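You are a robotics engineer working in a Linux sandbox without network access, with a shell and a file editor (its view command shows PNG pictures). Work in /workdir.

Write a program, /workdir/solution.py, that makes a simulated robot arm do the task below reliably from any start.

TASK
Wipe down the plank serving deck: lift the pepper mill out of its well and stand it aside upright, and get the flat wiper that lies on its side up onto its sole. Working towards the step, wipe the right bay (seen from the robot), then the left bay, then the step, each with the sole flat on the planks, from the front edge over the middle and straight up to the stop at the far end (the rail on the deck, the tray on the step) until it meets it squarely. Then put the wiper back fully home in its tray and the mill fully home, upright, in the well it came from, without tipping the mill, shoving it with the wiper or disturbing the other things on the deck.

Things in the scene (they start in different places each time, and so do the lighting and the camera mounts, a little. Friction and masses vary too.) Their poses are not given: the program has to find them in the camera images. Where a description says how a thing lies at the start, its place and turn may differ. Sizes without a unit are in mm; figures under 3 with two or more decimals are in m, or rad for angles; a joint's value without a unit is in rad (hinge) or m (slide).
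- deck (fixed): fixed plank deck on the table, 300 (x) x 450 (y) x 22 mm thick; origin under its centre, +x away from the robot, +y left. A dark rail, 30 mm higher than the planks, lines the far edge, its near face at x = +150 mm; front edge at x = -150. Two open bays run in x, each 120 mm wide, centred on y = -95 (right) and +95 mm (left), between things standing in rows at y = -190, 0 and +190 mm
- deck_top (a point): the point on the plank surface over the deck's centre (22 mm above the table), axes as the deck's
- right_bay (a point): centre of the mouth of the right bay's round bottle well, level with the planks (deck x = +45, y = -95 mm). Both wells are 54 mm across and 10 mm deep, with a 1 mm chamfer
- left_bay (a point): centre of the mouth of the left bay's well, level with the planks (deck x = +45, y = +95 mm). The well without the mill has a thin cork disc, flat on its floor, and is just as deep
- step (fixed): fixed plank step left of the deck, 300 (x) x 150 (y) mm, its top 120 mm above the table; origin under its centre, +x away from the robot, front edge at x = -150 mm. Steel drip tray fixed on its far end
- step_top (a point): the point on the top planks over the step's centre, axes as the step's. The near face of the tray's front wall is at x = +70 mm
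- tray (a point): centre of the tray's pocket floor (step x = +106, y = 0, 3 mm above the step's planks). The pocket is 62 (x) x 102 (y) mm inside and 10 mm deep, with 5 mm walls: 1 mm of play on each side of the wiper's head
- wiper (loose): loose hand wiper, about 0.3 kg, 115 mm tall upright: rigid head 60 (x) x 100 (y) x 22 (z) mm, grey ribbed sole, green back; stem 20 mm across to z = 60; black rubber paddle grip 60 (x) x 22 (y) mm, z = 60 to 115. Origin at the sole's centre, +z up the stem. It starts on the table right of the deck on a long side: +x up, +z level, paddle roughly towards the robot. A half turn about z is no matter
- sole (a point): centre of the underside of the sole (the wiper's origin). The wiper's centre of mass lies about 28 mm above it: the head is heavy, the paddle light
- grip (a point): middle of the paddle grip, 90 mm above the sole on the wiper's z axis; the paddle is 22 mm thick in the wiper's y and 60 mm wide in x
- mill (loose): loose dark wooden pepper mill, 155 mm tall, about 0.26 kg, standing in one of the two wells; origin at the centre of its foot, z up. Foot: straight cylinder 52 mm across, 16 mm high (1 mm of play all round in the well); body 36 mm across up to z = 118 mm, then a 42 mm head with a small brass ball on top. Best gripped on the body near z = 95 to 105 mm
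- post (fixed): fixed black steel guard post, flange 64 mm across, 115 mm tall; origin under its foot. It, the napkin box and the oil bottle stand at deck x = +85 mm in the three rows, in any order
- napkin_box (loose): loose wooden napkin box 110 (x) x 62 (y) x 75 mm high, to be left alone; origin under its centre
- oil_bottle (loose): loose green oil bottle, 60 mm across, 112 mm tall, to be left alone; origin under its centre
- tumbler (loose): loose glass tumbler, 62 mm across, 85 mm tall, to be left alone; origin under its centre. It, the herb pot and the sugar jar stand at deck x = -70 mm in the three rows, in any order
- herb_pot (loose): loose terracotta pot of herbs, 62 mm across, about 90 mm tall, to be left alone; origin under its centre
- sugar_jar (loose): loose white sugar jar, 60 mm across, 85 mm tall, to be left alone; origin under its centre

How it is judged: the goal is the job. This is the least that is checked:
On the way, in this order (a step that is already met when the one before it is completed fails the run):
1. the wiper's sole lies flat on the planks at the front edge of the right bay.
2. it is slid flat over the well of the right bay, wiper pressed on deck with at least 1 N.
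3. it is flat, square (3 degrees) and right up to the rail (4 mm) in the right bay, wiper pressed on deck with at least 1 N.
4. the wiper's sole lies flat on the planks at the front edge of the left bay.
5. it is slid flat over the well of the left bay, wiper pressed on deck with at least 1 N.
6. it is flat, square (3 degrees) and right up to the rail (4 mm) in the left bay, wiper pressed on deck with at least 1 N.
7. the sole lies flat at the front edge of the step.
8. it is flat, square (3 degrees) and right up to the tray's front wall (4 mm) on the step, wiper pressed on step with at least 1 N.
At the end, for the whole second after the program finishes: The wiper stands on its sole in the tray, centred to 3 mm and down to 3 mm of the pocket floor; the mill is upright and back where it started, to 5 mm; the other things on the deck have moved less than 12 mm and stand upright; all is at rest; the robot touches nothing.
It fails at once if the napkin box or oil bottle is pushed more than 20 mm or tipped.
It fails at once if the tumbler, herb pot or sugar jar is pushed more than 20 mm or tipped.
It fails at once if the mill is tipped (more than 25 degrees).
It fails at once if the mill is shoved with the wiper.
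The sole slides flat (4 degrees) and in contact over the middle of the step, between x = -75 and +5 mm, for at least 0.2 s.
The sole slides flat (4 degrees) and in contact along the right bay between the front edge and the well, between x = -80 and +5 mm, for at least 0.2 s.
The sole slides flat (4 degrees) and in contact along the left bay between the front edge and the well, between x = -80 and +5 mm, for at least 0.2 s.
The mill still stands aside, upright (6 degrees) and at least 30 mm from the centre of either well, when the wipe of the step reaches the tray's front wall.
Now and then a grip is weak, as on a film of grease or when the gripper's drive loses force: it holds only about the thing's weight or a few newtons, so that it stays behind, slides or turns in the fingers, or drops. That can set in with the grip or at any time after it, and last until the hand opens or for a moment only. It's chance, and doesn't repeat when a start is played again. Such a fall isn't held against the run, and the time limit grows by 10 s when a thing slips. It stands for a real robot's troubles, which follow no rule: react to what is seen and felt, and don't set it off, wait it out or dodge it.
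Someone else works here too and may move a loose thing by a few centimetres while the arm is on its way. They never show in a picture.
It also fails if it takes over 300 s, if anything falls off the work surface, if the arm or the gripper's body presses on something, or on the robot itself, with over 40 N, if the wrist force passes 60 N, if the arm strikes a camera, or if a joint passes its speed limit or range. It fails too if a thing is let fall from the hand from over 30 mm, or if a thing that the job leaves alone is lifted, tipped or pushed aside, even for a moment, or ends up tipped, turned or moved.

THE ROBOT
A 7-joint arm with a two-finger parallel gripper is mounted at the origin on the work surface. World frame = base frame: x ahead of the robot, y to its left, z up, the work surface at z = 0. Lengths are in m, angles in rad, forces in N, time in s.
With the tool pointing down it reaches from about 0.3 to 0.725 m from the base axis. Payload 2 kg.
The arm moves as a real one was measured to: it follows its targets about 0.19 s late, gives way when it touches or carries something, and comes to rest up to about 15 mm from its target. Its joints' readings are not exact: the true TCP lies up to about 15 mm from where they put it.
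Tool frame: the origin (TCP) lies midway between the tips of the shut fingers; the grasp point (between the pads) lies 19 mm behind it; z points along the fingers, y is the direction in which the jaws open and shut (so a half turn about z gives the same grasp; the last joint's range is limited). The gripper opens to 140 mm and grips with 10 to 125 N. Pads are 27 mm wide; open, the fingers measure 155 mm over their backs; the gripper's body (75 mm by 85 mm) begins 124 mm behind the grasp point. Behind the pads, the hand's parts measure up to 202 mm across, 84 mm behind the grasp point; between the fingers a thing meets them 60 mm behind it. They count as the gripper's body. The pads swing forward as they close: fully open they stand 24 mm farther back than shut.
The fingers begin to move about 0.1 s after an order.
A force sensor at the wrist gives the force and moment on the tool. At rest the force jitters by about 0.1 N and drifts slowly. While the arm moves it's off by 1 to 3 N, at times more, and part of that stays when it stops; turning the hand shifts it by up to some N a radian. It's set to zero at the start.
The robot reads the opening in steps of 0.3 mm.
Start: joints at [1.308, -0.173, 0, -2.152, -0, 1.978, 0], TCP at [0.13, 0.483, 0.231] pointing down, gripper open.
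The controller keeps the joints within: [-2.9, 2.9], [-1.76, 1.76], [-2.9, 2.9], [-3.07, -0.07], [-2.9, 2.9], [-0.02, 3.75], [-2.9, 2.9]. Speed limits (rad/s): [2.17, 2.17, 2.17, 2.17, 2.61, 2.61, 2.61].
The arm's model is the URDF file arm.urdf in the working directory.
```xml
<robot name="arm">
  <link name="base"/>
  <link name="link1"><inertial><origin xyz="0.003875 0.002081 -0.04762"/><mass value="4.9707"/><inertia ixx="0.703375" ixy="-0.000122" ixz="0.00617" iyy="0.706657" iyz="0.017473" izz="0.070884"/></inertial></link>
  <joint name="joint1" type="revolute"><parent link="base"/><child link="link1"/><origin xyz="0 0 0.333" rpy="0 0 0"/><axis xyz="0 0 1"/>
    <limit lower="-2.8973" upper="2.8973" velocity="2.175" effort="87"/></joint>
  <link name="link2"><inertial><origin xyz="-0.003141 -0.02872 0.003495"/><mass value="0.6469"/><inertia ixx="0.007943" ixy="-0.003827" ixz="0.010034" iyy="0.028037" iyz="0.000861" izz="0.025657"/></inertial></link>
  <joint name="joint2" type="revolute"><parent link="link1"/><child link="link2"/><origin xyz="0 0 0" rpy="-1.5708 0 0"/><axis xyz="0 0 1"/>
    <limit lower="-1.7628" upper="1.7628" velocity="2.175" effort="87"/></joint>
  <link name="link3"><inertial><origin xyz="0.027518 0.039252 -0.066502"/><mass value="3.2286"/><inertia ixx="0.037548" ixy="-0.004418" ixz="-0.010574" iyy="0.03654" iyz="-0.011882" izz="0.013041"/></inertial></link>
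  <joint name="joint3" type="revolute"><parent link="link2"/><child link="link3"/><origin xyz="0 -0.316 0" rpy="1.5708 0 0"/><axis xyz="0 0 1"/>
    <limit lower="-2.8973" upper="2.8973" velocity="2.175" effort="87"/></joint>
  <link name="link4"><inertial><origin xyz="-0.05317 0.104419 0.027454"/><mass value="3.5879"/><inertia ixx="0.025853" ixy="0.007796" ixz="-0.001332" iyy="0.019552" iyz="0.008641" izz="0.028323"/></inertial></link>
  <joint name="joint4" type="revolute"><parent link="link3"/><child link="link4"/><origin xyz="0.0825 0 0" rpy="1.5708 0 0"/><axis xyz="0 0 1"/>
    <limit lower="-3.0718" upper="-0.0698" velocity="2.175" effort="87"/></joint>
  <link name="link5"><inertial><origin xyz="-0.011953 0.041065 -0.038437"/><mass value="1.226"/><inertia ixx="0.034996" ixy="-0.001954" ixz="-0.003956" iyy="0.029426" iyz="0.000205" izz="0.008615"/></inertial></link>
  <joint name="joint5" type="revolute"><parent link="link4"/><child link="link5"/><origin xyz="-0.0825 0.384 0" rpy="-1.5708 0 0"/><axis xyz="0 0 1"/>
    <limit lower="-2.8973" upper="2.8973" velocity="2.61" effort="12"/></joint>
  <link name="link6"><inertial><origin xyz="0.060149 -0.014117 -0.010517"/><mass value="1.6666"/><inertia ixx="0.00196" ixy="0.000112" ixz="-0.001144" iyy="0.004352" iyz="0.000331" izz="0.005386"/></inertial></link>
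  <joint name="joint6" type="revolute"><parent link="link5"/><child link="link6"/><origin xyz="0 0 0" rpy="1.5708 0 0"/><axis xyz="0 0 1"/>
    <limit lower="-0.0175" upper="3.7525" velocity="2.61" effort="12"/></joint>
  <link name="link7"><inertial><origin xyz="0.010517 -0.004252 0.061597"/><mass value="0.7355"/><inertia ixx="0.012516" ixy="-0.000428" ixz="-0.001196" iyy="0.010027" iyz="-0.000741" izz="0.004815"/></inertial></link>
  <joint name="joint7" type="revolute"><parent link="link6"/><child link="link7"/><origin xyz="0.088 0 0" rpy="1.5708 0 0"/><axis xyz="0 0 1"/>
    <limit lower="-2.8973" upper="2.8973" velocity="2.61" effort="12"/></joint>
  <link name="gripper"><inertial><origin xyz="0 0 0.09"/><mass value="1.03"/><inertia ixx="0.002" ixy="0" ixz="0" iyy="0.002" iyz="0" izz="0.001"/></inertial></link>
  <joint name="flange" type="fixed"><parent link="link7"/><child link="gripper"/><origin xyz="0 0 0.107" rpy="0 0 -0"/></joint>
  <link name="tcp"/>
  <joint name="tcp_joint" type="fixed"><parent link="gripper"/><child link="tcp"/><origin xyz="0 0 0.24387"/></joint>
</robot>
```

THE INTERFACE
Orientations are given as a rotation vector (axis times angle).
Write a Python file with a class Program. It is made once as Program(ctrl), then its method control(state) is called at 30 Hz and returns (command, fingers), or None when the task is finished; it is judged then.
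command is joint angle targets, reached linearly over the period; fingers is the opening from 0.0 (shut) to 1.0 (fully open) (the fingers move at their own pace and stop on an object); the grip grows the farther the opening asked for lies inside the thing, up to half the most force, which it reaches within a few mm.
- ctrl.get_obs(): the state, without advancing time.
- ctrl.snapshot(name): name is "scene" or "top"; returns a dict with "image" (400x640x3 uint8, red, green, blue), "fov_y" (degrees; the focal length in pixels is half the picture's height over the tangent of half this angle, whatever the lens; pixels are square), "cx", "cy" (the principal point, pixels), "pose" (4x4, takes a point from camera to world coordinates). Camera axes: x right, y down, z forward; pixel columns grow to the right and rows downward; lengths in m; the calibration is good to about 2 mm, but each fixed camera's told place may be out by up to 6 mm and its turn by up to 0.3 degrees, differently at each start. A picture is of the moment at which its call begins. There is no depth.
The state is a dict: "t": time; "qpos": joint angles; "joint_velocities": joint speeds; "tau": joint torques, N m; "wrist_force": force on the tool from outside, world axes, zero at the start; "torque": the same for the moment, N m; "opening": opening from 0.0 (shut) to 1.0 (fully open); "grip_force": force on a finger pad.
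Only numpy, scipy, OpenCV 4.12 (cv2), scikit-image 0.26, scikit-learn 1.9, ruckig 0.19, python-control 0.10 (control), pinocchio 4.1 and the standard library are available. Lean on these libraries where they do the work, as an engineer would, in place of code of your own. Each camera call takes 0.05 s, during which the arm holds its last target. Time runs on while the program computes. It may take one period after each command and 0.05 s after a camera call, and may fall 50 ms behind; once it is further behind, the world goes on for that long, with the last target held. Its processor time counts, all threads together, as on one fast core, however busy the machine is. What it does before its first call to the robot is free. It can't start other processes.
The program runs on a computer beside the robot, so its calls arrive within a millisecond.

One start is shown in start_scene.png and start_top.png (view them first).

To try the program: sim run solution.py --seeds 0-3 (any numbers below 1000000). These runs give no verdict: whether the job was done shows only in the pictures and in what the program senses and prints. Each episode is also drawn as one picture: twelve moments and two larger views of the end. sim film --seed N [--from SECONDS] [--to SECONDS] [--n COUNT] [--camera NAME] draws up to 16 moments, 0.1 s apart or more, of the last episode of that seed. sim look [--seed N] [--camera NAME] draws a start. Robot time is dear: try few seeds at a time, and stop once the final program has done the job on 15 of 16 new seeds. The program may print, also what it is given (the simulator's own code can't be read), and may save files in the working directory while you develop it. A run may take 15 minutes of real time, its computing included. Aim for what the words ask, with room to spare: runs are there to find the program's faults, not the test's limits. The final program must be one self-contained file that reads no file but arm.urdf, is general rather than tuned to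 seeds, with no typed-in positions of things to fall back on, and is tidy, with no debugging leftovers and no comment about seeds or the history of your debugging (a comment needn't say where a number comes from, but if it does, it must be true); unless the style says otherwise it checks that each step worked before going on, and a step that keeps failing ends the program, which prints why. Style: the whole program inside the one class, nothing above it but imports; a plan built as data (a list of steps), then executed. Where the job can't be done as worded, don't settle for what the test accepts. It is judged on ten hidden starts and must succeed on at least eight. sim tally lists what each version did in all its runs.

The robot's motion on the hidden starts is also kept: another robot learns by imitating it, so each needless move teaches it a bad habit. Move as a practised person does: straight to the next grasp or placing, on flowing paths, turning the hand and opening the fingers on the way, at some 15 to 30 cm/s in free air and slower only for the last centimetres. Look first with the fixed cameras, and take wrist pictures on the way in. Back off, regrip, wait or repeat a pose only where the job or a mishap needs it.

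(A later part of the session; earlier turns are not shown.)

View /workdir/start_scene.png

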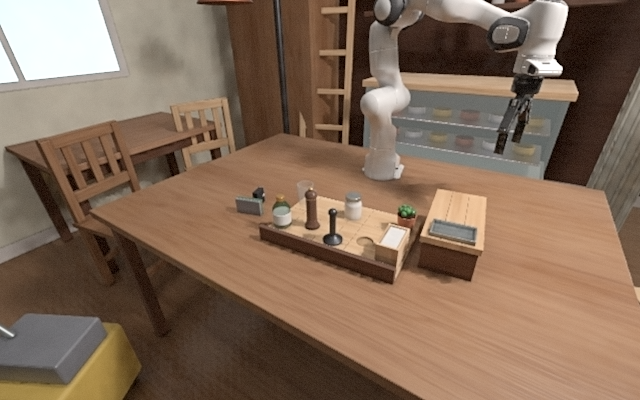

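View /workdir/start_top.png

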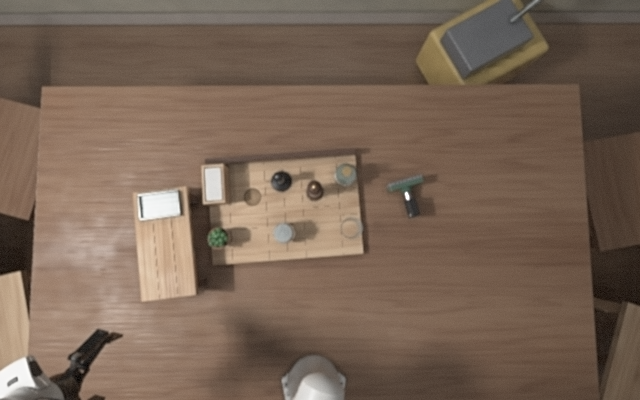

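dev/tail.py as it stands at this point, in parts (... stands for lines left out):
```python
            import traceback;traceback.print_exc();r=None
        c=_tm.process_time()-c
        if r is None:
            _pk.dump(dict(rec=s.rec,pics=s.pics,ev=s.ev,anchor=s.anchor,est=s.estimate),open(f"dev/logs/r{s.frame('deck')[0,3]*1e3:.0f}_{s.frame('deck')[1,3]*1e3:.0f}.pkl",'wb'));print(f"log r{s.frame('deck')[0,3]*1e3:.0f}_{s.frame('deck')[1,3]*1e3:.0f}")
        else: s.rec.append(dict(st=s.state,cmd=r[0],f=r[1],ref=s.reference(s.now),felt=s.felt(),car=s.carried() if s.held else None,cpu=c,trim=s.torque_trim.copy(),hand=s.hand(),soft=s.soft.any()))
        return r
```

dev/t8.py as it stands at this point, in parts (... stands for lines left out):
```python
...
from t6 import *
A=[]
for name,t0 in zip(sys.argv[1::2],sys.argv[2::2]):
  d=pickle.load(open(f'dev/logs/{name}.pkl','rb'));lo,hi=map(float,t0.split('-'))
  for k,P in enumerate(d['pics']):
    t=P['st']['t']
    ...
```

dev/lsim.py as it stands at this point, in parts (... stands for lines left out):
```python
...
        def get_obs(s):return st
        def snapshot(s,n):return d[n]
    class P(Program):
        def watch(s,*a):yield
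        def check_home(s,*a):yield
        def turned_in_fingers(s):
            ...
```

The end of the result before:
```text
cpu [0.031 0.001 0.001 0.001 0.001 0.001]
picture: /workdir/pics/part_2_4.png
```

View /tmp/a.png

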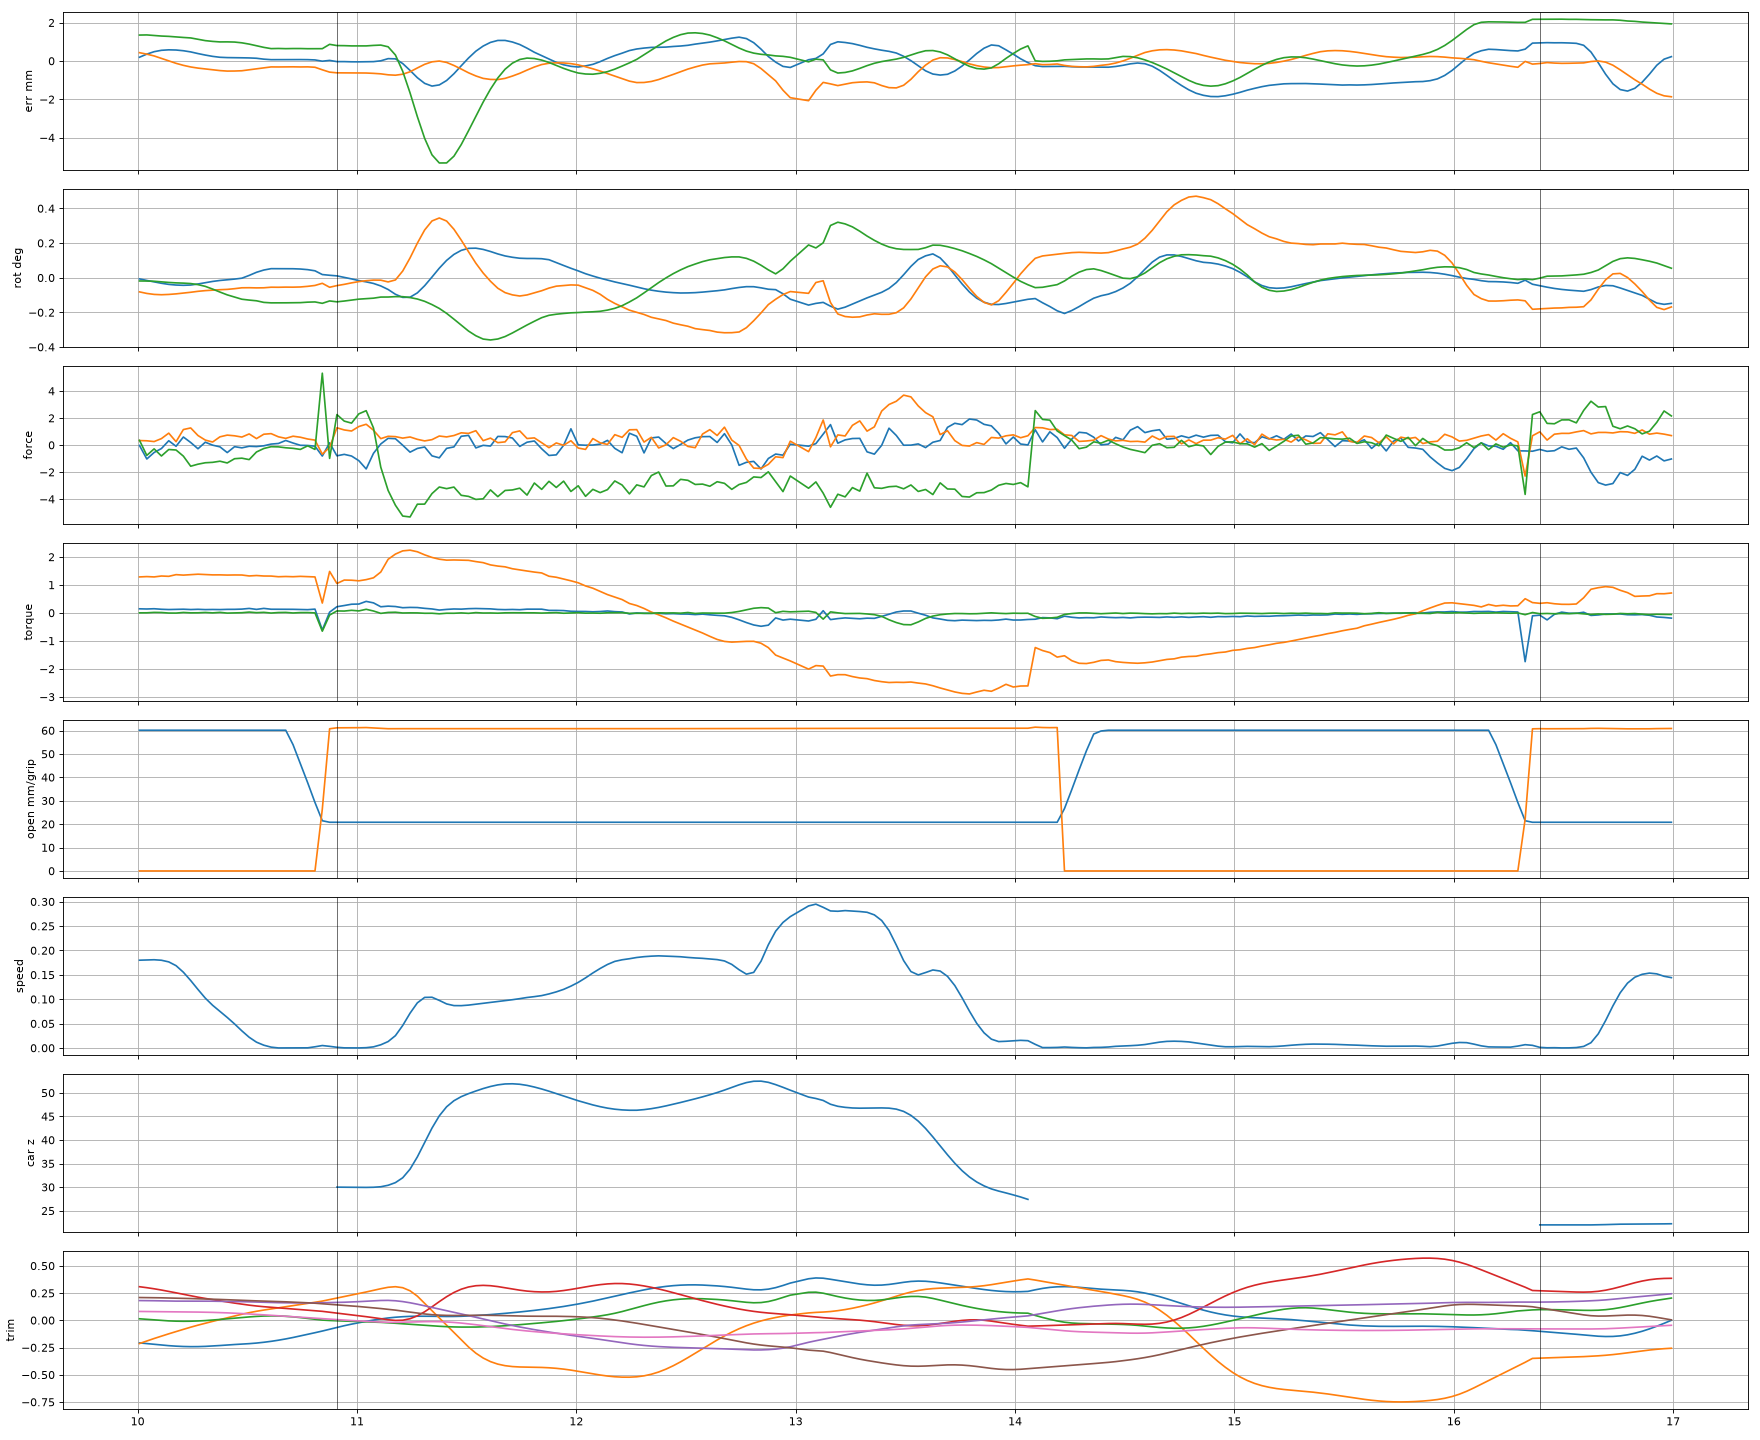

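```bash
cd /workdir; python - <<'E'
t=open('solution.py').read()
tail=t[t.index("    # ------------------------------------------------------------ kinematics"):]
head='''from collections import deque
from itertools import product

import cv2
import numpy as np
import pinocchio as pin


class Program:
    """Wipes the serving deck and the step, then puts the wiper and the mill back.

    The plan is a list of steps. Each step is a generator that queues waypoints and
    yields once per control period, while the servo follows the waypoints.
    Poses are 4x4 matrices. The hand's frame is the tool's, moved to the grasp point.
    """

    class Mishap(Exception):
        """A step did not work out."""

    TRIES = 5

    # Sizes (m) and weights (N) of the things and the gripper.
    DECK_TOP, STEP_TOP, RAIL_TOP, ROWS_TOP = 0.022, 0.120, 0.052, 0.137
    FRONT, RAIL, TRAY_WALL = -0.150, 0.150, 0.070
    WELL_X, BAY_Y, TRAY_X, TRAY_FLOOR, POCKET_DEPTH = 0.045, 0.095, 0.106, 0.123, 0.010
    HALF_HEAD, FOOT_RADIUS = np.array([0.030, 0.050]), 0.026
    THICKNESS = {"mill": 0.036, "wiper": 0.022}
    GRIP_HEIGHT = {"mill": 0.098, "wiper": 0.085}
    WEIGHT = {"mill": 2.55, "wiper": 2.95, None: 0.0}
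    FULL_OPENING, GRASP_BACK, FLANGE_BACK = 0.140, 0.019, 0.225

    # The strokes: fixture, y of the lane, height of the planks, x of the stop.
    STROKES = (("deck", -BAY_Y, DECK_TOP, RAIL),
               ("deck", BAY_Y, DECK_TOP, RAIL),
               ("step", 0.0, STEP_TOP, TRAY_WALL))

    # Margins (m): opening beyond a thing, closing inside it, grasp point above what the hand passes.
    SLACK, SQUEEZE, HEADROOM = 0.038, 0.012, 0.065

    # Speeds (m/s, rad/s) and forces (N).
    FAST, STEADY, WIPE, CREEP, TURN = 0.28, 0.18, 0.14, 0.02, 1.0
    JOINT_SPEED = np.array([1.0, 1.0, 1.0, 1.0, 1.4, 1.4, 1.4])
    CONTACT, NUDGE, PRESSURE, KNOCK, FIRM = 3.5, 4.0, 5.0, 15.0, 30.0

    # A model of how the arm answers its targets, fitted to logged motion.
    JOINT_STIFFNESS = np.array([40.0, 30.0, 50.0, 25.0, 35.0, 25.0, 10.0])
    JOINT_DAMPING = np.array([5.6, 7.4, 6.9, 6.2, 3.7, 2.6, 1.5])
    FLANGE_STIFFNESS = np.repeat([400.0, 15.0], 3)
    FLANGE_DAMPING = np.repeat([36.0, 1.8], 3)
    ROTOR_INERTIA = np.array([0.2, 0.2, 0.12, 0.11, 0.10, 0.04, 0.04])
    FRICTION = np.array([0.65, 1.0, 0.62, 0.93, 0.87, 0.58, 0.4])
    TORQUE_BIAS = np.array([-0.2, -1.0, -0.2, 0.42, 0.06, 0.0, 0.02])
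    DELAY = 0.098

    # The route is sampled every TICK and smoothed over BLEND (s).
    TICK, BLEND = 1 / 60, 0.40

    # The estimate: errors of each camera and of the joints, then planar corrections to poses.
    PART = {"top": slice(0, 6), "scene": slice(6, 12), "hand": slice(12, 19),
            "deck": slice(19, 22), "step": slice(22, 25), "thing": slice(25, 28)}
    SPREAD = np.r_[[0.003] * 12, [0.005] * 7, [0.01, 0.01, 0.1] * 3]

    # The picture channel each thing stands out in, and the least score that counts as seeing it.
    CHANNEL = {"mill": "dark", "wiper": "cool"}
    CONVINCING = {"mill": 0.2, "wiper": 0.22, "fixture": 0.25}

    DOWN = np.diag([1.0, -1.0, -1.0, 1.0])
    DOWNWARD = np.array([0.0, 0.0, -1.0])

    def __init__(self, ctrl):
        cv2.setNumThreads(1)
        self.ctrl = ctrl
        self.state = None

        self.model = pin.buildModelFromUrdf("arm.urdf")
        self.model.armature[:] = self.ROTOR_INERTIA
        self.model.gravity.setZero()
        tcp = self.model.frames[self.model.getFrameId("tcp")]
        placement = tcp.placement * pin.SE3(self.pose(z=-self.GRASP_BACK))
        self.grasp_frame = self.model.addFrame(pin.Frame("grasp", tcp.parentJoint, placement, pin.OP_FRAME))
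        self.data = self.model.createData()

        # What is known of the scene.
        self.solids = {
            "wiper": [self.box((-0.03, 0.03), (-0.05, 0.05), (0.003, 0.022)),
                      self.lathe((0.010, 0.022), (0.010, 0.060)),
                      self.box((-0.03, 0.03), (-0.011, 0.011), (0.060, 0.115))],
            "mill": [self.lathe((0.026, 0), (0.026, 0.016), (0.018, 0.030)),
                     self.lathe((0.018, 0.016), (0.018, 0.118)),
                     self.lathe((0.018, 0.118), (0.021, 0.128), (0.012, 0.142))]}
        self.estimate, self.covariance = np.zeros(len(self.SPREAD)), np.diag(self.SPREAD ** 2)
        self.anchor, self.where, self.mill_lane = {}, {}, None

        # The grip: opening asked for, thing held, its pose in the hand, and what was felt on gripping.
        self.width, self.held, self.in_hand = self.FULL_OPENING, None, None
        self.gap, self.unloaded, self.weakened = None, 0.0, False

        # The route and the servo.
        self.route, self.leader, self.leader_q, self.trail = deque(), None, None, None
        self.clock = self.moved = self.served = self.lookahead = self.load = 0.0
        self.soft, self.feeling = np.zeros((3, 3)), False
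        self.push, self.push_now, self.push_trim, self.tare = np.zeros((4, 3))
        self.torque_trim = np.zeros(7)
        self.recent_forces = deque([0.0], maxlen=3)

        self.attempt = 0
        self.task = self.execute(self.plan())

    # ------------------------------------------------------------------ plan

    def plan(self):
        """Rows of: what to do, the thing it needs in the hand, the action, its arguments."""
        right_bay, left_bay, step = self.STROKES
        return [
            ("survey the table", None, self.survey, ()),
            ("stand the mill aside", "mill", self.stand_mill_aside, ()),
            ("get the wiper onto its sole", "wiper", self.stand_wiper_up, ()),
            ("wipe the right bay", "wiper", self.wipe, right_bay),
            ("wipe the left bay", "wiper", self.wipe, left_bay),
            ("wipe the step", "wiper", self.wipe, step),
            ("put the wiper in its tray", "wiper", self.stow_wiper, ()),
            ("put the mill in its well", "mill", self.return_mill, ()),
        ]

    def execute(self, plan):
        for what, thing, action, arguments in plan:
            for attempt in range(self.TRIES):
                self.attempt = attempt
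                try:
                    if thing and attempt:
                        yield from self.recover(thing)
                    if thing and self.held != thing:
                        yield from self.take(thing)
                    yield from action(*arguments)
                    break
                except self.Mishap as mishap:
                    print(f"{self.now:.1f} s, trying to {what}: {mishap}.")
                    self.halt()
                    yield
            else:
                print(f"Stopped: could not {what} in {self.TRIES} tries.")
                return
        print(f"Done after {self.now:.1f} s.")

    def control(self, state):
        self.state = state
        if self.leader is None:
            self.halt()
        try:
            next(self.task)
        except StopIteration:
            return None
        return self.servo(), self.width / self.FULL_OPENING

    # ----------------------------------------------------------------- steps

    def survey(self):
        """Find the deck, the step, the mill, the wiper and the true place of the fingers."""
        self.estimate, self.covariance = np.zeros(len(self.SPREAD)), np.diag(self.SPREAD ** 2)
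        shots = [self.shoot("top"), self.shoot("scene")]
        around, turns = self.pose(0.5), np.radians(np.arange(-15, 16, 3))
        for (name, slab, _, _), span in zip(self.fixture_marks("top"), ((0.2, 0.3), (0.15, 0.1))):
            mark = (name, slab, "plank", lambda p: p[:, 2] >= 0)
            self.anchor[name], score = self.search(shots[:1], mark, around, around, span, 0.008, turns)
            if score < self.CONVINCING["fixture"]:
                raise self.Mishap(f"the {name} is not in sight")
            around = self.pose(*self.apply(self.anchor[name], (0, 0.35, 0)))
        if self.refine([(shot, self.fixture_marks(shot["name"])) for shot in shots], (7, 5, 3, 1.5)) < 0.5:
            raise self.Mishap("the two cameras disagree about the deck and the step")
        self.refine([(shot, self.finger_marks(shot)) for shot in shots], (8, 6, 4, 2.5, 1.5))

        def darkness(lane):
            body = self.apply(self.well(lane), self.lathe((0.008, 0.05), (0.008, 0.10)))
            return sum(self.sample(shot["dark"], self.project(shot, body)[None]).mean() for shot in shots)

        self.mill_lane = max((-self.BAY_Y, self.BAY_Y), key=darkness)
        self.where["mill"] = self.well(self.mill_lane)
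        right_of_deck = self.frame("deck") @ self.pose(0.05, -0.40, self.HALF_HEAD[0], pitch=-np.pi / 2)
        self.where["wiper"], score = self.locate(shots[:1], "wiper", right_of_deck, (0.15, 0.15), 0.7)
        if score < self.CONVINCING["wiper"]:
            raise self.Mishap("the wiper is not in sight")
        yield
        self.halt()

    def stand_mill_aside(self):
        """Lift the mill over the rail and stand it on the table just behind."""
        spot = self.mill_aside()
        self.queue_hop(spot)
        self.carry(self.pose(z=0.008) @ spot, self.STEADY)
        yield from self.touch(spot, self.DOWNWARD, 0.03)
        yield from self.release()

    def stand_wiper_up(self):
        """Swing the wiper upright on the way to the mouth of the right bay, and stand it there."""
        if self.held_from_above():
            return
        deck = self.frame("deck")
        spot = deck @ self.pose(self.FRONT + self.HALF_HEAD[0], -self.BAY_Y, self.DECK_TOP)
        _, y, z = self.relative("deck", self.hand())[:3, 3]
        beside_deck = y < -0.28
        height = (self.DECK_TOP if beside_deck else self.ROWS_TOP) + 0.025
        hand_height = height + self.GRIP_HEIGHT["wiper"]
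        if beside_deck:
            nearly_upright = self.hand_for(deck @ self.pose(pitch=-0.45))
            self.go(self.pose(z=0.025) @ self.hand(), self.STEADY)
            self.go(self.placed(nearly_upright, self.apply(deck, (self.FRONT - 0.045, -0.295, hand_height))), self.FAST)
        else:
            self.go(self.pose(z=hand_height - z) @ self.hand(), self.STEADY)
        entry = deck @ self.pose(self.FRONT - 0.012, -self.BAY_Y, height)
        self.carry(entry, self.FAST)
        while len(self.route) > 1 or np.linalg.norm((self.hand_for(entry) - self.hand())[:3, 3]) > 0.14:
            yield from self.wait()
        if (yield from self.shifted_in_fingers()):
            self.route.clear()
            self.carry(entry, self.STEADY)
        self.carry(spot @ self.pose(z=0.010), self.STEADY)
        if abs((yield from self.touch(spot, self.DOWNWARD, 0.02))) > 0.012:
            raise self.Mishap("the wiper has slid in the fingers")
        yield from self.release()

    def wipe(self, name, lane, height, stop):
        """One stroke, pressed on the planks, from the front edge up to the stop."""
        yield from self.get_wiper_upright()
        base = self.frame(name)
        start = base @ self.pose(self.FRONT + self.HALF_HEAD[0] - 0.002, lane, height)
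        end = base @ self.pose(stop - self.HALF_HEAD[0], lane, height)
        if not self.carried_at(start):
            self.queue_transfer(start)
            if abs((yield from self.touch(start, self.DOWNWARD, 0.03))) > 0.004:
                raise self.Mishap("the wiper has slid in the fingers")
        self.press(base, (None, None, -self.PRESSURE))
        self.carry(end @ self.pose(-0.012), self.WIPE)
        loads = []
        while self.route:
            yield from self.wait()
            loads.append(self.felt()[2])
            if self.weakened:
                raise self.Mishap("the grip has gone weak")
            if abs(self.carried()[2, 3] - height) > 0.006:
                raise self.Mishap("the sole is no longer flat on the planks")
        if np.median(loads) < self.PRESSURE / 2:
            raise self.Mishap("the sole was not pressed on the planks")
        if abs((yield from self.touch(end, base[:3, 0], 0.016))) > 0.007:
            raise self.Mishap("the wiper has turned in the fingers")
        self.press(base, (self.PRESSURE, None, -self.PRESSURE))
        yield from self.wait(0.25)
        if self.weakened or not self.carried_at(end):
            raise self.Mishap("the wiper gave way at the stop")
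        self.press()

    def stow_wiper(self):
        """From the tray's front wall, which tells where the pocket is, lift the wiper in."""
        yield from self.get_wiper_upright()
        step = self.frame("step")
        at_wall = step @ self.pose(self.TRAY_WALL - self.HALF_HEAD[0], 0, self.STEP_TOP)
        if not self.carried_at(at_wall):
            self.queue_transfer(at_wall @ self.pose(-0.02))
            yield from self.touch(at_wall @ self.pose(-0.02), self.DOWNWARD, 0.03)
            yield from self.touch(at_wall, step[:3, 0], 0.02)
        home = step @ self.pose(self.TRAY_X, 0, self.TRAY_FLOOR)
        self.carry(at_wall @ self.pose(-0.004, 0, 0.027), self.STEADY)
        side = -1 if self.attempt % 2 else 1
        yield from self.seat(home, self.HALF_HEAD * (1, side), 0.075, -0.045 * side, 0.004 + 0.001 * self.attempt)
        yield from self.release()
        yield from self.check_home("wiper", home)

    def return_mill(self):
        home = self.well(self.mill_lane)
        self.queue_hop(home)
        yield from self.seat(home, (-self.FOOT_RADIUS, 0.0), -0.10, 0.0, 0.004 + 0.002 * self.attempt)
        yield from self.release()
        self.go(self.risen(), self.FAST)
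        yield from self.arrive()
        yield from self.check_home("mill", home)

    # ---------------------------------------------------------------- places

    def well(self, lane):
        return self.frame("deck") @ self.pose(self.WELL_X, lane, self.DECK_TOP - self.POCKET_DEPTH)

    def mill_aside(self):
        return self.frame("deck") @ self.pose(self.RAIL + 0.068, self.mill_lane)

    def surface_under(self, point):
        """The height of the step, deck or table under a point."""
        for name, half_width, height in (("step", 0.075, self.STEP_TOP), ("deck", 0.225, self.DECK_TOP)):
            x, y, _ = self.apply(np.linalg.inv(self.frame(name)), point)
            if abs(x) < -self.FRONT and abs(y) < half_width:
                return height
        return 0.0

    def top_of(self, thing):
        return max(self.apply(self.where[thing], solid)[:, 2].max() for solid in self.solids[thing])

    def risen(self):
        """The hand's pose straight above where it is, clear of whatever stands around it."""
        hand = self.hand()
        tops = [self.top_of(thing) for thing, place in self.where.items()
                if np.linalg.norm((place - hand)[:2, 3]) < 0.12]
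        return self.pose(z=max(0.0, max([self.ROWS_TOP] + tops) + self.HEADROOM - hand[2, 3])) @ hand

    def grasp_for(self, thing):
        """The hand's pose for gripping a thing as it now stands or lies.

        A lying wiper is taken with the hand well tilted, so that the wrist can turn it upright.
        Standing things are taken with the slight tilt that suits the arm's reach.
        """
        place, deck = self.where[thing], self.frame("deck")
        centre = self.apply(place, (0, 0, self.GRIP_HEIGHT[thing]))
        if thing == "mill":
            heading, tilt = deck[:3, 0], 0.2
        elif place[2, 2] > 0.7:
            heading, tilt = place[:3, 0] * np.sign(place[:3, 0] @ deck[:3, 0]), 1.2 * (deck[0, 3] - 0.5)
        else:
            heading, tilt = -place[:3, 2], 0.58
            centre[2] += 0.004
        return self.pose(*centre, np.arctan2(heading[1], heading[0]), -tilt) @ self.DOWN

    def refuge(self):
        """The nearest flat place to put the carried thing down."""
        if self.held == "mill":
            deck, x = self.frame("deck"), self.relative("deck", self.carried())[0, 3]
            options = [self.mill_aside(), deck @ self.pose(min(x, self.RAIL - 0.04), self.mill_lane, self.DECK_TOP)]
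        else:
            options = []
            for name, lane, height, stop in self.STROKES:
                x = np.clip(self.relative(name, self.carried())[0, 3], self.FRONT + self.HALF_HEAD[0], stop - 0.055)
                options.append(self.frame(name) @ self.pose(x, lane, height))
        return min(options, key=lambda spot: np.linalg.norm((spot - self.carried())[:3, 3]))

    # -------------------------------------------------------------- gripping

    def take(self, thing):
        """Reach for a thing, watching on the way in case it is moved, and grip it."""
        def distance():
            return np.linalg.norm((self.grasp_for(thing) - self.hand())[:3, 3])

        if distance() < 0.02:
            self.go(self.grasp_for(thing), self.STEADY)
        else:
            self.go(self.risen(), self.FAST)
            while self.route:
                yield from self.wait()
            self.width = self.THICKNESS[thing] + self.SLACK
            cruise = max(self.top_of(thing), self.ROWS_TOP) + self.HEADROOM
            self.queue_approach(thing, cruise, 3)
            last_look = self.top_of(thing) + self.HEADROOM + 0.012 - self.grasp_for(thing)[2, 3]
            close = False
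            while not close:
                next_look = self.now + 0.4
                while self.now < next_look and distance() > last_look:
                    yield from self.wait()
                close = distance() <= last_look + 0.03
                legs = 3 if (yield from self.watch(thing)) else len(self.route)
                if legs > len(self.route):
                    self.halt()
                    cruise, close = max(self.hand()[2, 3], self.top_of(thing) + self.HEADROOM), False
                self.queue_approach(thing, cruise, legs)
        yield from self.arrive(0.12)
        yield from self.grip(thing)

    def queue_approach(self, thing, cruise, legs):
        """Make the route the last few of three legs: over the thing, down around it, onto the grasp."""
        grasp = self.grasp_for(thing)
        self.route.clear()
        for height, speed in ((cruise - grasp[2, 3], self.FAST), (0.015, self.STEADY), (0.0, 0.08))[3 - legs:]:
            self.go(self.pose(z=height) @ grasp, speed)

    def watch(self, thing):
        """Take one picture on the way in and tell whether the thing has been moved.

        While the mill stands in its well, the picture serves to place the fingers instead.
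        """
        place = self.where[thing]
        shot = yield from self.glance("scene" if thing == "mill" else "top")
        if thing == "mill" and np.linalg.norm((place - self.well(self.mill_lane))[:3, 3]) < 0.005:
            self.refine([(shot, self.finger_marks(shot))], (3, 2, 1.5))
            self.where[thing] = self.well(self.mill_lane)
            return False
        found, score = self.locate([shot], thing, place, (0.07, 0.07), 0.0 if thing == "mill" else 0.42)
        in_view = min(self.share_in_view(shot, thing, pose) for pose in (place, found))
        if score < self.CONVINCING[thing] or in_view < 0.6:
            return False
        if np.linalg.norm((found - place)[:2, 3]) < 0.009:
            # The arm knows where it stood the mill better than the camera does.
            self.where[thing] = place if thing == "mill" else found
            return False
        if score < 1.1 * self.locate([shot], thing, place, (0.005, 0.005))[1]:
            return False
        print(f"{self.now:.1f} s: the {thing} has been moved.")
        self.where[thing] = found
        return True

    def grip(self, thing):
        self.width = self.THICKNESS[thing] - self.SQUEEZE
        self.unloaded = self.tare[2]
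        deadline = self.now + 0.6
        while self.state["grip_force"] < self.FIRM and self.now < deadline:
            yield
        yield
        self.gap, force = self.opening(), self.state["grip_force"]
        if abs(self.gap - self.THICKNESS[thing]) > 0.005 or force < self.FIRM:
            raise self.Mishap(f"the fingers closed to {self.gap * 1000:.0f} mm with {force:.0f} N")
        # The pads centre and square the thing; its place along them stays as it was seen.
        place = np.linalg.inv(self.hand()) @ self.where[thing]
        up, side = place[:3, 2] * (1, 0, 1), np.array([0.0, -1.0, 0.0])
        up /= np.linalg.norm(up)
        self.in_hand = np.eye(4)
        self.in_hand[:3] = np.c_[np.cross(side, up), side, up, place[:3, 3] * (1, 0, 1)]
        self.held, self.weakened = thing, False
        self.tare[2] = self.unloaded - self.WEIGHT[thing]

    def release(self):
        thing, self.held = self.held, None
        self.where[thing] = self.carried()
        self.width = self.THICKNESS[thing] + self.SLACK
        self.tare[2] = self.unloaded
        self.press()
        yield from self.wait(0.15)

    def held_from_above(self):
        return self.carried()[2, 2] > 0.9 and self.hand()[2, 2] < -0.9

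    def get_wiper_upright(self):
        """If the wiper had to be picked up lying again, stand it up and take it from above."""
        if not self.held_from_above():
            yield from self.stand_wiper_up()
            yield from self.take("wiper")

    def shifted_in_fingers(self):
        """See whether the wiper has swung or slid in the fingers, and if so note how it now hangs."""
        shot = yield from self.glance("scene")
        hand = self.frame("hand", q=shot["q"])
        between_pads, place = hand @ self.pose(roll=np.pi / 2), hand @ self.in_hand
        _, as_gripped = self.locate([shot], "wiper", place, (0.005, 0.005), 0.0, between_pads)
        found, score = self.locate([shot], "wiper", place, (0.025, 0.025), 1.6, between_pads)
        if score < max(self.CONVINCING["wiper"], 1.25 * as_gripped):
            return False
        print(f"{self.now:.1f} s: the wiper has shifted in the fingers.")
        self.in_hand = np.linalg.inv(hand) @ found
        return True

    # -------------------------------------------------- carrying and placing

    def queue_hop(self, spot):
        """Queue the mill's carry straight up and then across, clear of the rail, to above a spot."""
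        x, y, _ = self.relative("deck", self.carried())[:3, 3]
        corners = [self.carried()[:2, 3], spot[:2, 3]]
        if abs(y - self.mill_lane) > 0.03 and x > self.RAIL:
            corners.insert(1, self.apply(self.frame("deck"), (self.RAIL + 0.03, self.mill_lane, 0))[:2])
        for corner in corners:
            self.carry(self.placed(spot, (*corner, self.RAIL_TOP + 0.026)), self.STEADY)

    def queue_transfer(self, spot):
        """Queue the upright wiper's carry to just over a spot, low along the bays and round the rows."""
        deck, here = self.frame("deck"), self.carried()
        x, y, z = self.relative("deck", here)[:3, 3]
        there = self.relative("deck", spot)[:3, 3]
        height = max(z, there[2]) + 0.022
        self.carry(self.placed(here, self.apply(deck, (x - 0.004, y, max(z, self.DECK_TOP) + 0.016))), self.STEADY)
        if self.surface_under(here[:3, 3]) == self.STEP_TOP or abs(y - there[1]) < 0.015:
            corners = [there[:2]]
        elif there[2] > self.RAIL_TOP:
            corners, height = [(min(x, -0.09), y), there[:2]], height + 0.008
        else:
            corners = [(min(x, self.FRONT - 0.008), y), (self.FRONT - 0.008, there[1])]
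        for corner in corners:
            self.carry(self.placed(spot, self.apply(deck, (*corner, height))), self.FAST)
        self.carry(self.pose(z=0.008) @ spot, self.STEADY)

    def touch(self, place, direction, beyond):
        """Run the queued legs, then creep on until the carried thing meets what is at a place.

        Gives how far short of the place that was felt, and corrects the hold by as much.
        """
        self.carry(self.pose(*direction * beyond) @ place, self.CREEP)
        free = deque([-self.state["wrist_force"] @ direction], maxlen=9)
        while True:
            yield from self.wait()
            short = (place - self.carried())[:3, 3] @ direction
            resistance = -self.state["wrist_force"] @ direction
            if len(self.route) <= 1 and short < 0.025:
                self.feeling = True
                if resistance - np.median(free) > self.CONTACT:
                    break
            if len(self.route) > 1 or short > 0.006:
                free.append(resistance)
            if self.arrived():
                raise self.Mishap(f"the {self.held} met nothing")
        self.in_hand[:3, 3] += self.hand()[:3, :3].T @ direction * short
        self.halt(self.hand_for(place))
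        return short

    def seat(self, home, toe, pitch, roll, margin):
        """Dip the carried thing's toe into its pocket, slide it up to the wall, and level it as it sinks."""
        def offset():
            return (np.linalg.inv(home) @ self.carried())[:3, 3]

        forward = np.sign(toe)
        leaning = self.pose(*toe) @ self.pose(pitch=pitch, roll=roll) @ self.pose(*np.negative(toe))
        short = home @ self.pose(*-margin * forward)
        for height, speed in ((0.011, self.STEADY), (0.003, self.WIPE), (-0.008, self.CREEP)):
            self.carry(short @ self.pose(z=self.POCKET_DEPTH + height) @ leaning, speed)
        while len(self.route) > 1 or offset()[2] > self.POCKET_DEPTH + 0.012:
            yield from self.wait()
        self.feeling = True
        while self.felt()[2] < self.CONTACT and not self.arrived():
            yield from self.wait()

        dipped = self.pose(z=offset()[2] - leaning[2, 3]) @ leaning
        self.halt(self.hand_for(short @ dipped))
        self.press(home, (*self.NUDGE * forward, -self.NUDGE))
        self.carry(home @ dipped, self.CREEP)
        deadline = self.now + 2.5
        while offset()[2] > 0.0065:
            if self.now > deadline or np.abs(offset()[:2]).max() > margin + 0.006:
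                raise self.Mishap(f"the {self.held} sticks on the rim")
            yield from self.wait()

        self.route.clear()
        self.press(home, (0.0, 0.0, -self.PRESSURE))
        self.carry(home @ self.pose(*offset()[:2] - 0.001 * forward), 2 * self.CREEP)
        deadline = self.now + 2.5
        while not (self.arrived(0.1) and abs(offset()[2]) < 0.0035 and self.felt()[2] > self.CONTACT):
            if self.now > deadline:
                raise self.Mishap(f"the {self.held} does not settle on the floor of its pocket")
            yield from self.wait()

    def check_home(self, thing, home):
        """Check by eye that a thing just let go of stands down in its pocket, not up on the rim."""
        shot = yield from self.glance("scene")
        upright_plane = home @ self.pose(pitch=np.pi / 2)
        found, score = self.locate([shot], thing, home, (0.02, 0.02), 0.0, upright_plane, above=0.018)
        _, aside, up = (np.linalg.inv(home) @ found)[:3, 3]
        if score < self.CONVINCING[thing] or up > 0.0045 or abs(aside) > 0.010:
            raise self.Mishap(f"the {thing} does not look fully home")

    # -------------------------------------------------------------- recovery

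    def recover(self, thing):
        """After a mishap: put down what is still held, let go, and find the thing afresh."""
        if self.held and not self.hand_empty():
            self.gap = None
            yield from self.put_down()
        if self.held:
            yield from self.release()
        elif self.gap and abs(self.opening() - self.THICKNESS[thing]) < 0.003:
            # The grip was only too weak: the thing is still between the fingers.
            self.width = self.THICKNESS[thing] + self.SLACK
            yield from self.wait(0.3)
            return
        self.width = self.THICKNESS[thing] + self.SLACK
        yield from self.wait(0.3)
        yield from self.find(thing)

    def put_down(self):
        """Bring the carried thing to rest on the nearest flat place."""
        yield from self.wait(0.5)
        spot = self.refuge()
        over_spot = np.linalg.norm((spot - self.carried())[:2, 3]) < 0.03
        supported = self.tare[2] > self.unloaded - 1.0
        if over_spot and supported and self.carried()[2, 3] < spot[2, 3] + 0.028:
            return
        if self.held == "wiper":
            self.queue_transfer(spot)
        elif np.linalg.norm((spot - self.carried())[:2, 3]) > 0.005:
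            self.queue_hop(spot)
        yield from self.touch(spot, self.DOWNWARD, 0.04)

    def find(self, thing):
        """Swing the arm out of the cameras' way and search for a thing near its last known place."""
        last = self.where[thing]
        bearing = np.arctan2(last[1, 3], last[0, 3])
        bearing += -0.75 if -0.4 < bearing < 0.3 else 0.75
        self.go(self.risen(), self.FAST)
        self.go(self.pose(0.45 * np.cos(bearing), 0.45 * np.sin(bearing), 0.30) @ self.DOWN, self.FAST)
        yield from self.arrive()
        if thing == "mill":
            shots = [self.shoot("top"), self.shoot("scene")]
            in_bay = self.frame("deck") @ self.pose(0, self.mill_lane, self.DECK_TOP)
            sightings = [self.locate(shots, thing, in_bay, (0.12, 0.035)),
                         self.locate(shots, thing, self.mill_aside() @ self.pose(0.025), (0.055, 0.12))]
        else:
            shots, sightings = [self.shoot("top")], []
            for posture in (self.pose(), self.pose(z=self.HALF_HEAD[0], pitch=-np.pi / 2)):
                found = last
                for span in (0.12, 0.03):
                    guess = self.pose(*found[:2, 3], self.surface_under(self.apply(found, (0, 0, 0.03)))) @ posture
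                    found, score = self.locate(shots, thing, guess, (span, span), np.pi)
                sightings.append((found, score))
        found, score = max(sightings, key=lambda sighting: sighting[1])
        if score < self.CONVINCING[thing]:
            raise self.Mishap(f"the {thing} is nowhere to be seen in a posture it can be taken in")
        well = self.well(self.mill_lane)
        self.where[thing] = well if thing == "mill" and np.linalg.norm((found - well)[:2, 3]) < 0.004 else found
        yield
        self.halt()

    # --------------------------------------------------------------- sensing

    @property
    def now(self):
        return self.state["t"]

    def hand(self):
        return self.frame("hand", q=self.state["qpos"])

    def carried(self):
        return self.hand() @ self.in_hand

    def carried_at(self, place):
        error = np.linalg.inv(place) @ self.carried()
        return np.linalg.norm(error[:3, 3]) < 0.007 and np.linalg.norm(pin.log3(error[:3, :3])) < 0.035

    def hand_for(self, place):
        return place @ np.linalg.inv(self.in_hand)

    def opening(self):
        return self.state["opening"] * self.FULL_OPENING

    def hand_empty(self):
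        return self.opening() < self.width + 0.003

    def felt(self):
        """The force on the hand, less the weight carried and the sensor's drift."""
        return self.state["wrist_force"] - self.tare

    def wait(self, seconds=0.0):
        """Let at least one period pass, on guard against knocks and a failing grip."""
        until = self.now + seconds
        while True:
            yield
            self.recent_forces.append(np.linalg.norm(self.felt()))
            if min(self.recent_forces) > self.KNOCK:
                raise self.Mishap("the hand ran into something")
            if np.linalg.norm(self.forward(self.leader_q)[:3, 3] - self.leader[:3]) > 0.02:
                raise self.Mishap("the way leads out of reach")
            if self.held:
                self.weakened |= self.state["grip_force"] < self.FIRM
                if self.hand_empty() or (self.gap and abs(self.opening() - self.gap) > 0.002):
                    raise self.Mishap(f"the {self.held} is slipping out of the fingers")
            if self.now >= until:
                return

    # ---------------------------------------------------------------- motion

    def go(self, hand, speed):
        self.route.append((self.coordinates(hand), speed))

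    def carry(self, place, speed):
        self.go(self.hand_for(place), speed)

    def arrived(self, early=0.0):
        return not self.route and self.now > self.moved + self.BLEND - early

    def arrive(self, early=0.0):
        while not self.arrived(early):
            yield from self.wait()

    def halt(self, hand=None):
        """Drop the route and hold the given pose, or else the present one without pressing."""
        offset = self.estimate[self.PART["hand"]]
        self.route.clear()
        if hand is None:
            hand, self.leader_q = self.hand(), self.state["qpos"] + offset
            self.press()
        for _ in range(4):
            self.leader_q = self.inverse(hand, self.leader_q)
        self.leader = self.coordinates(hand)
        self.trail = deque([self.leader_q - offset] * 40, maxlen=40)
        self.clock, self.moved = self.now + self.DELAY, self.now - self.BLEND

    def press(self, frame=None, forces=(None, None, None)):
        """Control the force, not the position, along those axes of a frame that are given one."""
        axes = np.eye(3) if frame is None else frame[:3, :3]
        self.soft = axes @ np.diag([float(force is not None) for force in forces]) @ axes.T
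        self.push = axes @ [force or 0.0 for force in forces]
        self.feeling = frame is not None

    def lead(self):
        """Run a leading point along the route; the arm follows a smoothed trail of it."""
        while self.clock < self.now + self.DELAY + 2 * self.TICK:
            self.clock += self.TICK
            goal, speed = self.route[0] if self.route else (self.leader, self.FAST)
            rest = goal - self.leader
            share = self.TICK / max(np.linalg.norm(rest[:3]) / speed, np.linalg.norm(rest[3:]) / self.TURN, self.TICK)
            step = self.inverse(self.pose(*self.leader + share * rest) @ self.DOWN, self.leader_q) - self.leader_q
            excess = max(1.0, np.abs(step / self.JOINT_SPEED).max() / self.TICK)
            self.leader = self.leader + share / excess * rest
            self.leader_q = self.leader_q + step / excess
            self.trail.append(self.leader_q - self.estimate[self.PART["hand"]])
            if self.route:
                self.moved = self.clock
                if share / excess > 0.999:
                    self.route.popleft()

    def reference(self, time):
        age = time - self.clock + np.arange(len(self.trail))[::-1] * self.TICK
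        weights = np.sin(np.pi * np.clip(age / self.BLEND, 0, 1)) ** 3
        return weights @ np.array(self.trail) / weights.sum()

    def servo(self):
        """Joint targets that make the soft, late arm follow the reference and press as asked."""
        self.lead()
        dt, self.served = min(self.now - self.served, 0.1), self.now
        before, ahead, after = (self.reference(self.now + self.DELAY + k * 2 * self.TICK) for k in (-1, 0, 1))
        velocity = (after - before) / (4 * self.TICK)
        acceleration = (after - 2 * ahead + before) / (2 * self.TICK) ** 2

        q = self.state["qpos"]
        jacobian = self.jacobian(q)
        flange = jacobian.copy()
        flange[:3] += pin.skew(self.FLANGE_BACK * self.forward(q)[:3, 2]) @ jacobian[3:]
        stiffness = np.diag(self.JOINT_STIFFNESS) + flange.T * self.FLANGE_STIFFNESS @ flange
        damping = np.diag(self.JOINT_DAMPING) + flange.T * self.FLANGE_DAMPING @ flange

        # Position feedback, except along the axes that press.
        error = self.reference(self.now) - q
        give = np.linalg.solve(jacobian @ jacobian.T + 1e-4 * np.eye(6), jacobian).T[:, :3]
        error -= give @ self.soft @ jacobian[:3] @ error
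        self.torque_trim += np.clip(2.0 * stiffness @ error, -2.0, 2.0) * dt
        self.torque_trim = np.clip(self.torque_trim, -1.2 * self.FRICTION, 1.2 * self.FRICTION)

        # Force feedback along the axes that press; across them, the drag is made up for.
        if not self.feeling:
            self.tare += (self.state["wrist_force"] - self.tare) * dt / 0.3
        self.load += (self.WEIGHT[self.held] - self.load) * dt / 0.15
        self.push_now += (self.push - self.push_now) * dt / 0.1
        drag = np.clip(-0.8 * self.felt(), -4.0, 4.0) * self.soft.any()
        self.push_trim += (3.0 * self.soft @ (self.push_now + self.felt())
                           + 7.0 * (np.eye(3) - self.soft) @ (drag - self.push_trim)) * dt
        self.push_trim = np.clip(self.push_trim, -8.0, 8.0)

        torque = (pin.rnea(self.model, self.data, ahead, velocity, acceleration) + damping @ velocity
                  + 0.85 * self.FRICTION * np.tanh(velocity / 0.008 + error / 0.003)
                  + self.TORQUE_BIAS + self.torque_trim
                  + jacobian[:3].T @ (self.push_now + self.push_trim + (0, 0, self.load)))
        return ahead + self.lookahead * velocity + 0.5 * error + np.linalg.solve(stiffness, torque)

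'''
tail=tail.replace('''    def turn_of(pose):
        result = pose.copy()
        result[:3, 3] = 0
''','''    def placed(pose, position):
        """A pose with the same turn at another position."""
        result = pose.copy()
        result[:3, 3] = position
''').replace('''self.pose(*self.apply(place, (0, 0, 0.04))) @ self.turn_of(self.frame("deck"))''','''self.placed(self.frame("deck"), self.apply(place, (0, 0, 0.04)))''').replace("self.STROKE /","self.FULL_OPENING /")
import re
tail=re.sub(r"        self.dbg = .*\n","",tail)
open('solution.py','w').write(head+tail)
E
cat > dev/tail.py <<'E'


import pickle as _pk, time as _tm
_Base = Program
class Program(_Base):
    def __init__(s, ctrl):
        s.rec=[];s.pics=[];s.ev=[];s.stepname='';s.notes=[];s.t0=0
        super().__init__(ctrl)
    def plan(s):
        def wrap(w,a):
            def f(*args):
                s.stepname=w;s.t0=s.now;s.ev.append((s.now,w));yield from a(*args)
            return f
        return [(w,t,wrap(w,a),g) for w,t,a,g in super().plan()]
    def shoot(s,name):
        st=s.ctrl.get_obs();r=super().shoot(name)
        s.pics.append(dict(st=st,shot={k:r[k] for k in('image','pose','fov_y','cx','cy')},name=name,est=s.estimate.copy(),cov=s.covariance.copy(),anchor=dict(s.anchor),held=s.held,in_hand=None if s.in_hand is None else s.in_hand.copy(),where={k:v.copy() for k,v in s.where.items()},step=s.stepname));return r
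    def touch(s,*a):
        r=yield from super().touch(*a);s.notes.append(f'{r*1e3:+.1f}');return r
    def seat(s,home,*a):
        yield from super().seat(home,*a);s.notes.append('seat'+str(((np.linalg.inv(home)@s.carried())[:3,3]*1e3).round(1)))
    def find(s,th):
        yield from super().find(th);w=s.relative('deck',s.where[th]);print('   found',th,(w[:3,3]*1e3).round(),'up',w[2,2].round(2),'z-axis',w[:2,2].round(2),'x-axis',w[:2,0].round(2))
    def control(s,st):
        c=_tm.process_time()
        try: r=super().control(st)
        except Exception:
            import traceback;traceback.print_exc();r=None
        c=_tm.process_time()-c
        if r is None:
            s.shoot('scene');name=f"r{s.frame('deck')[0,3]*1e3:.0f}_{s.frame('deck')[1,3]*1e3:.0f}"
            _pk.dump(dict(rec=s.rec,pics=s.pics,ev=s.ev,anchor=s.anchor,est=s.estimate),open(f"dev/logs/{name}.pkl",'wb'));print(name,*s.notes,'| min grip',min([r['st']['grip_force'] for r in s.rec if r['car'] is not None]+[99]).__round__(1))
        else: s.rec.append(dict(st=s.state,cmd=r[0],f=r[1],ref=s.reference(s.now),felt=s.felt(),car=s.carried() if s.held else None,held=s.held,cpu=c,trim=s.torque_trim.copy(),hand=s.hand(),soft=s.soft.any()))
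        return r
E
sed -i 's/def watch(s,\*a):yield/def watch(s,*a):\n            yield\n            return False/; s/turned_in_fingers/shifted_in_fingers/; s/HAND_STIFFNESS/FLANGE_STIFFNESS/; s/HAND_DAMPING/FLANGE_DAMPING/' dev/lsim.py; export OMP_NUM_THREADS=1; python dev/lsim.py 3; python -m pyflakes solution.py 2>&1 | head; bash dev/go.sh 8-13
```

```text
Done after 37.8 s.
seed 8: ran (51.99 s, 0.79 s of it while the program computed)
  peaks (forces smoothed over 0.04 s; joint_speed as a share of its limit): {'wrist_N': 8.65, 'joint_speed': 0.54}
  printed:
    16.0 s, trying to wipe the right bay: the grip has gone weak.
    19.7 s, trying to wipe the right bay: the wiper met nothing.
       found wiper [-118.  -93.   22.] up 1.0 z-axis [0. 0.] x-axis [-1.  0.]
    Done after 50.6 s.
    r444_-12 +1.2 -1.9 -0.3 -0.1 -1.1 +0.3 -0.2 seat[-0.4 -1.3  0.6] seat[-1.7  0.  -1. ] | min grip 15.0
seed 9: ran (42.13 s, 0.37 s of it while the program computed)
  peaks (forces smoothed over 0.04 s; joint_speed as a share of its limit): {'wrist_N': 8.33, 'joint_speed': 0.58}
  printed:
    Done after 40.7 s.
    r455_82 +1.6 +0.7 +0.2 +0.2 -0.4 +0.6 -0.9 seat[-0.9 -0.1  1.3] seat[-1.  -0.4 -1.3] | min grip 60.7
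seed 10: ran (42.03 s, 0.37 s of it while the program computed)
  peaks (forces smoothed over 0.04 s; joint_speed as a share of its limit): {'wrist_N': 8.69, 'joint_speed': 0.55}
  printed:
    Done after 40.6 s.
    r476_-37 +1.4 -0.8 +2.1 -0.1 -1.0 +0.4 -1.1 seat[-0.4 -1.4  0.8] seat[-1.8 -1.3 -1.1] | min grip 60.7
seed 11: ran (49.98 s, 0.82 s of it while the program computed)
  peaks (forces smoothed over 0.04 s; joint_speed as a share of its limit): {'wrist_N': 8.53, 'joint_speed': 0.62}
  printed:
    16.7 s, trying to wipe the right bay: the grip has gone weak.
       found wiper [-117.  -95.   22.] up 1.0 z-axis [0. 0.] x-axis [1. 0.]
    Done after 48.5 s.
    r517_87 +1.7 +4.0 +3.7 -0.5 +0.3 +0.1 +1.0 -0.1 seat[-0.6  1.9  1.2] seat[-0.7  2.8 -1.6] | min grip 15.5
seed 12: ran (42.68 s, 0.33 s of it while the program computed)
  peaks (forces smoothed over 0.04 s; joint_speed as a share of its limit): {'wrist_N': 8.88, 'joint_speed': 0.5}
  printed:
    Done after 41.3 s.
    r464_126 +1.1 +1.9 -1.3 +0.1 +0.3 +0.7 +0.4 seat[-0.4  0.8  0.4] seat[-1.2  0.4 -0.8] | min grip 60.7
seed 13: ran (42.23 s, 0.3 s of it while the program computed)
  peaks (forces smoothed over 0.04 s; joint_speed as a share of its limit): {'wrist_N': 7.99, 'joint_speed': 0.57}
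  printed:
    Done after 40.8 s.
    r482_81 +1.4 +0.9 +1.1 +0.2 -0.2 +0.6 -1.4 seat[-0.8 -0.5  0.8] seat[-1.1  0.7 -1.2] | min grip 60.7
seed 8 drawn, picture: /workdir/pics/film_42_8.png
seed 9 drawn, picture: /workdir/pics/film_42_9.png
seed 10 drawn, picture: /workdir/pics/film_42_10.png
seed 11 drawn, picture: /workdir/pics/film_42_11.png
seed 12 drawn, picture: /workdir/pics/film_42_12.png
seed 13 drawn, picture: /workdir/pics/film_42_13.png
6 run
```

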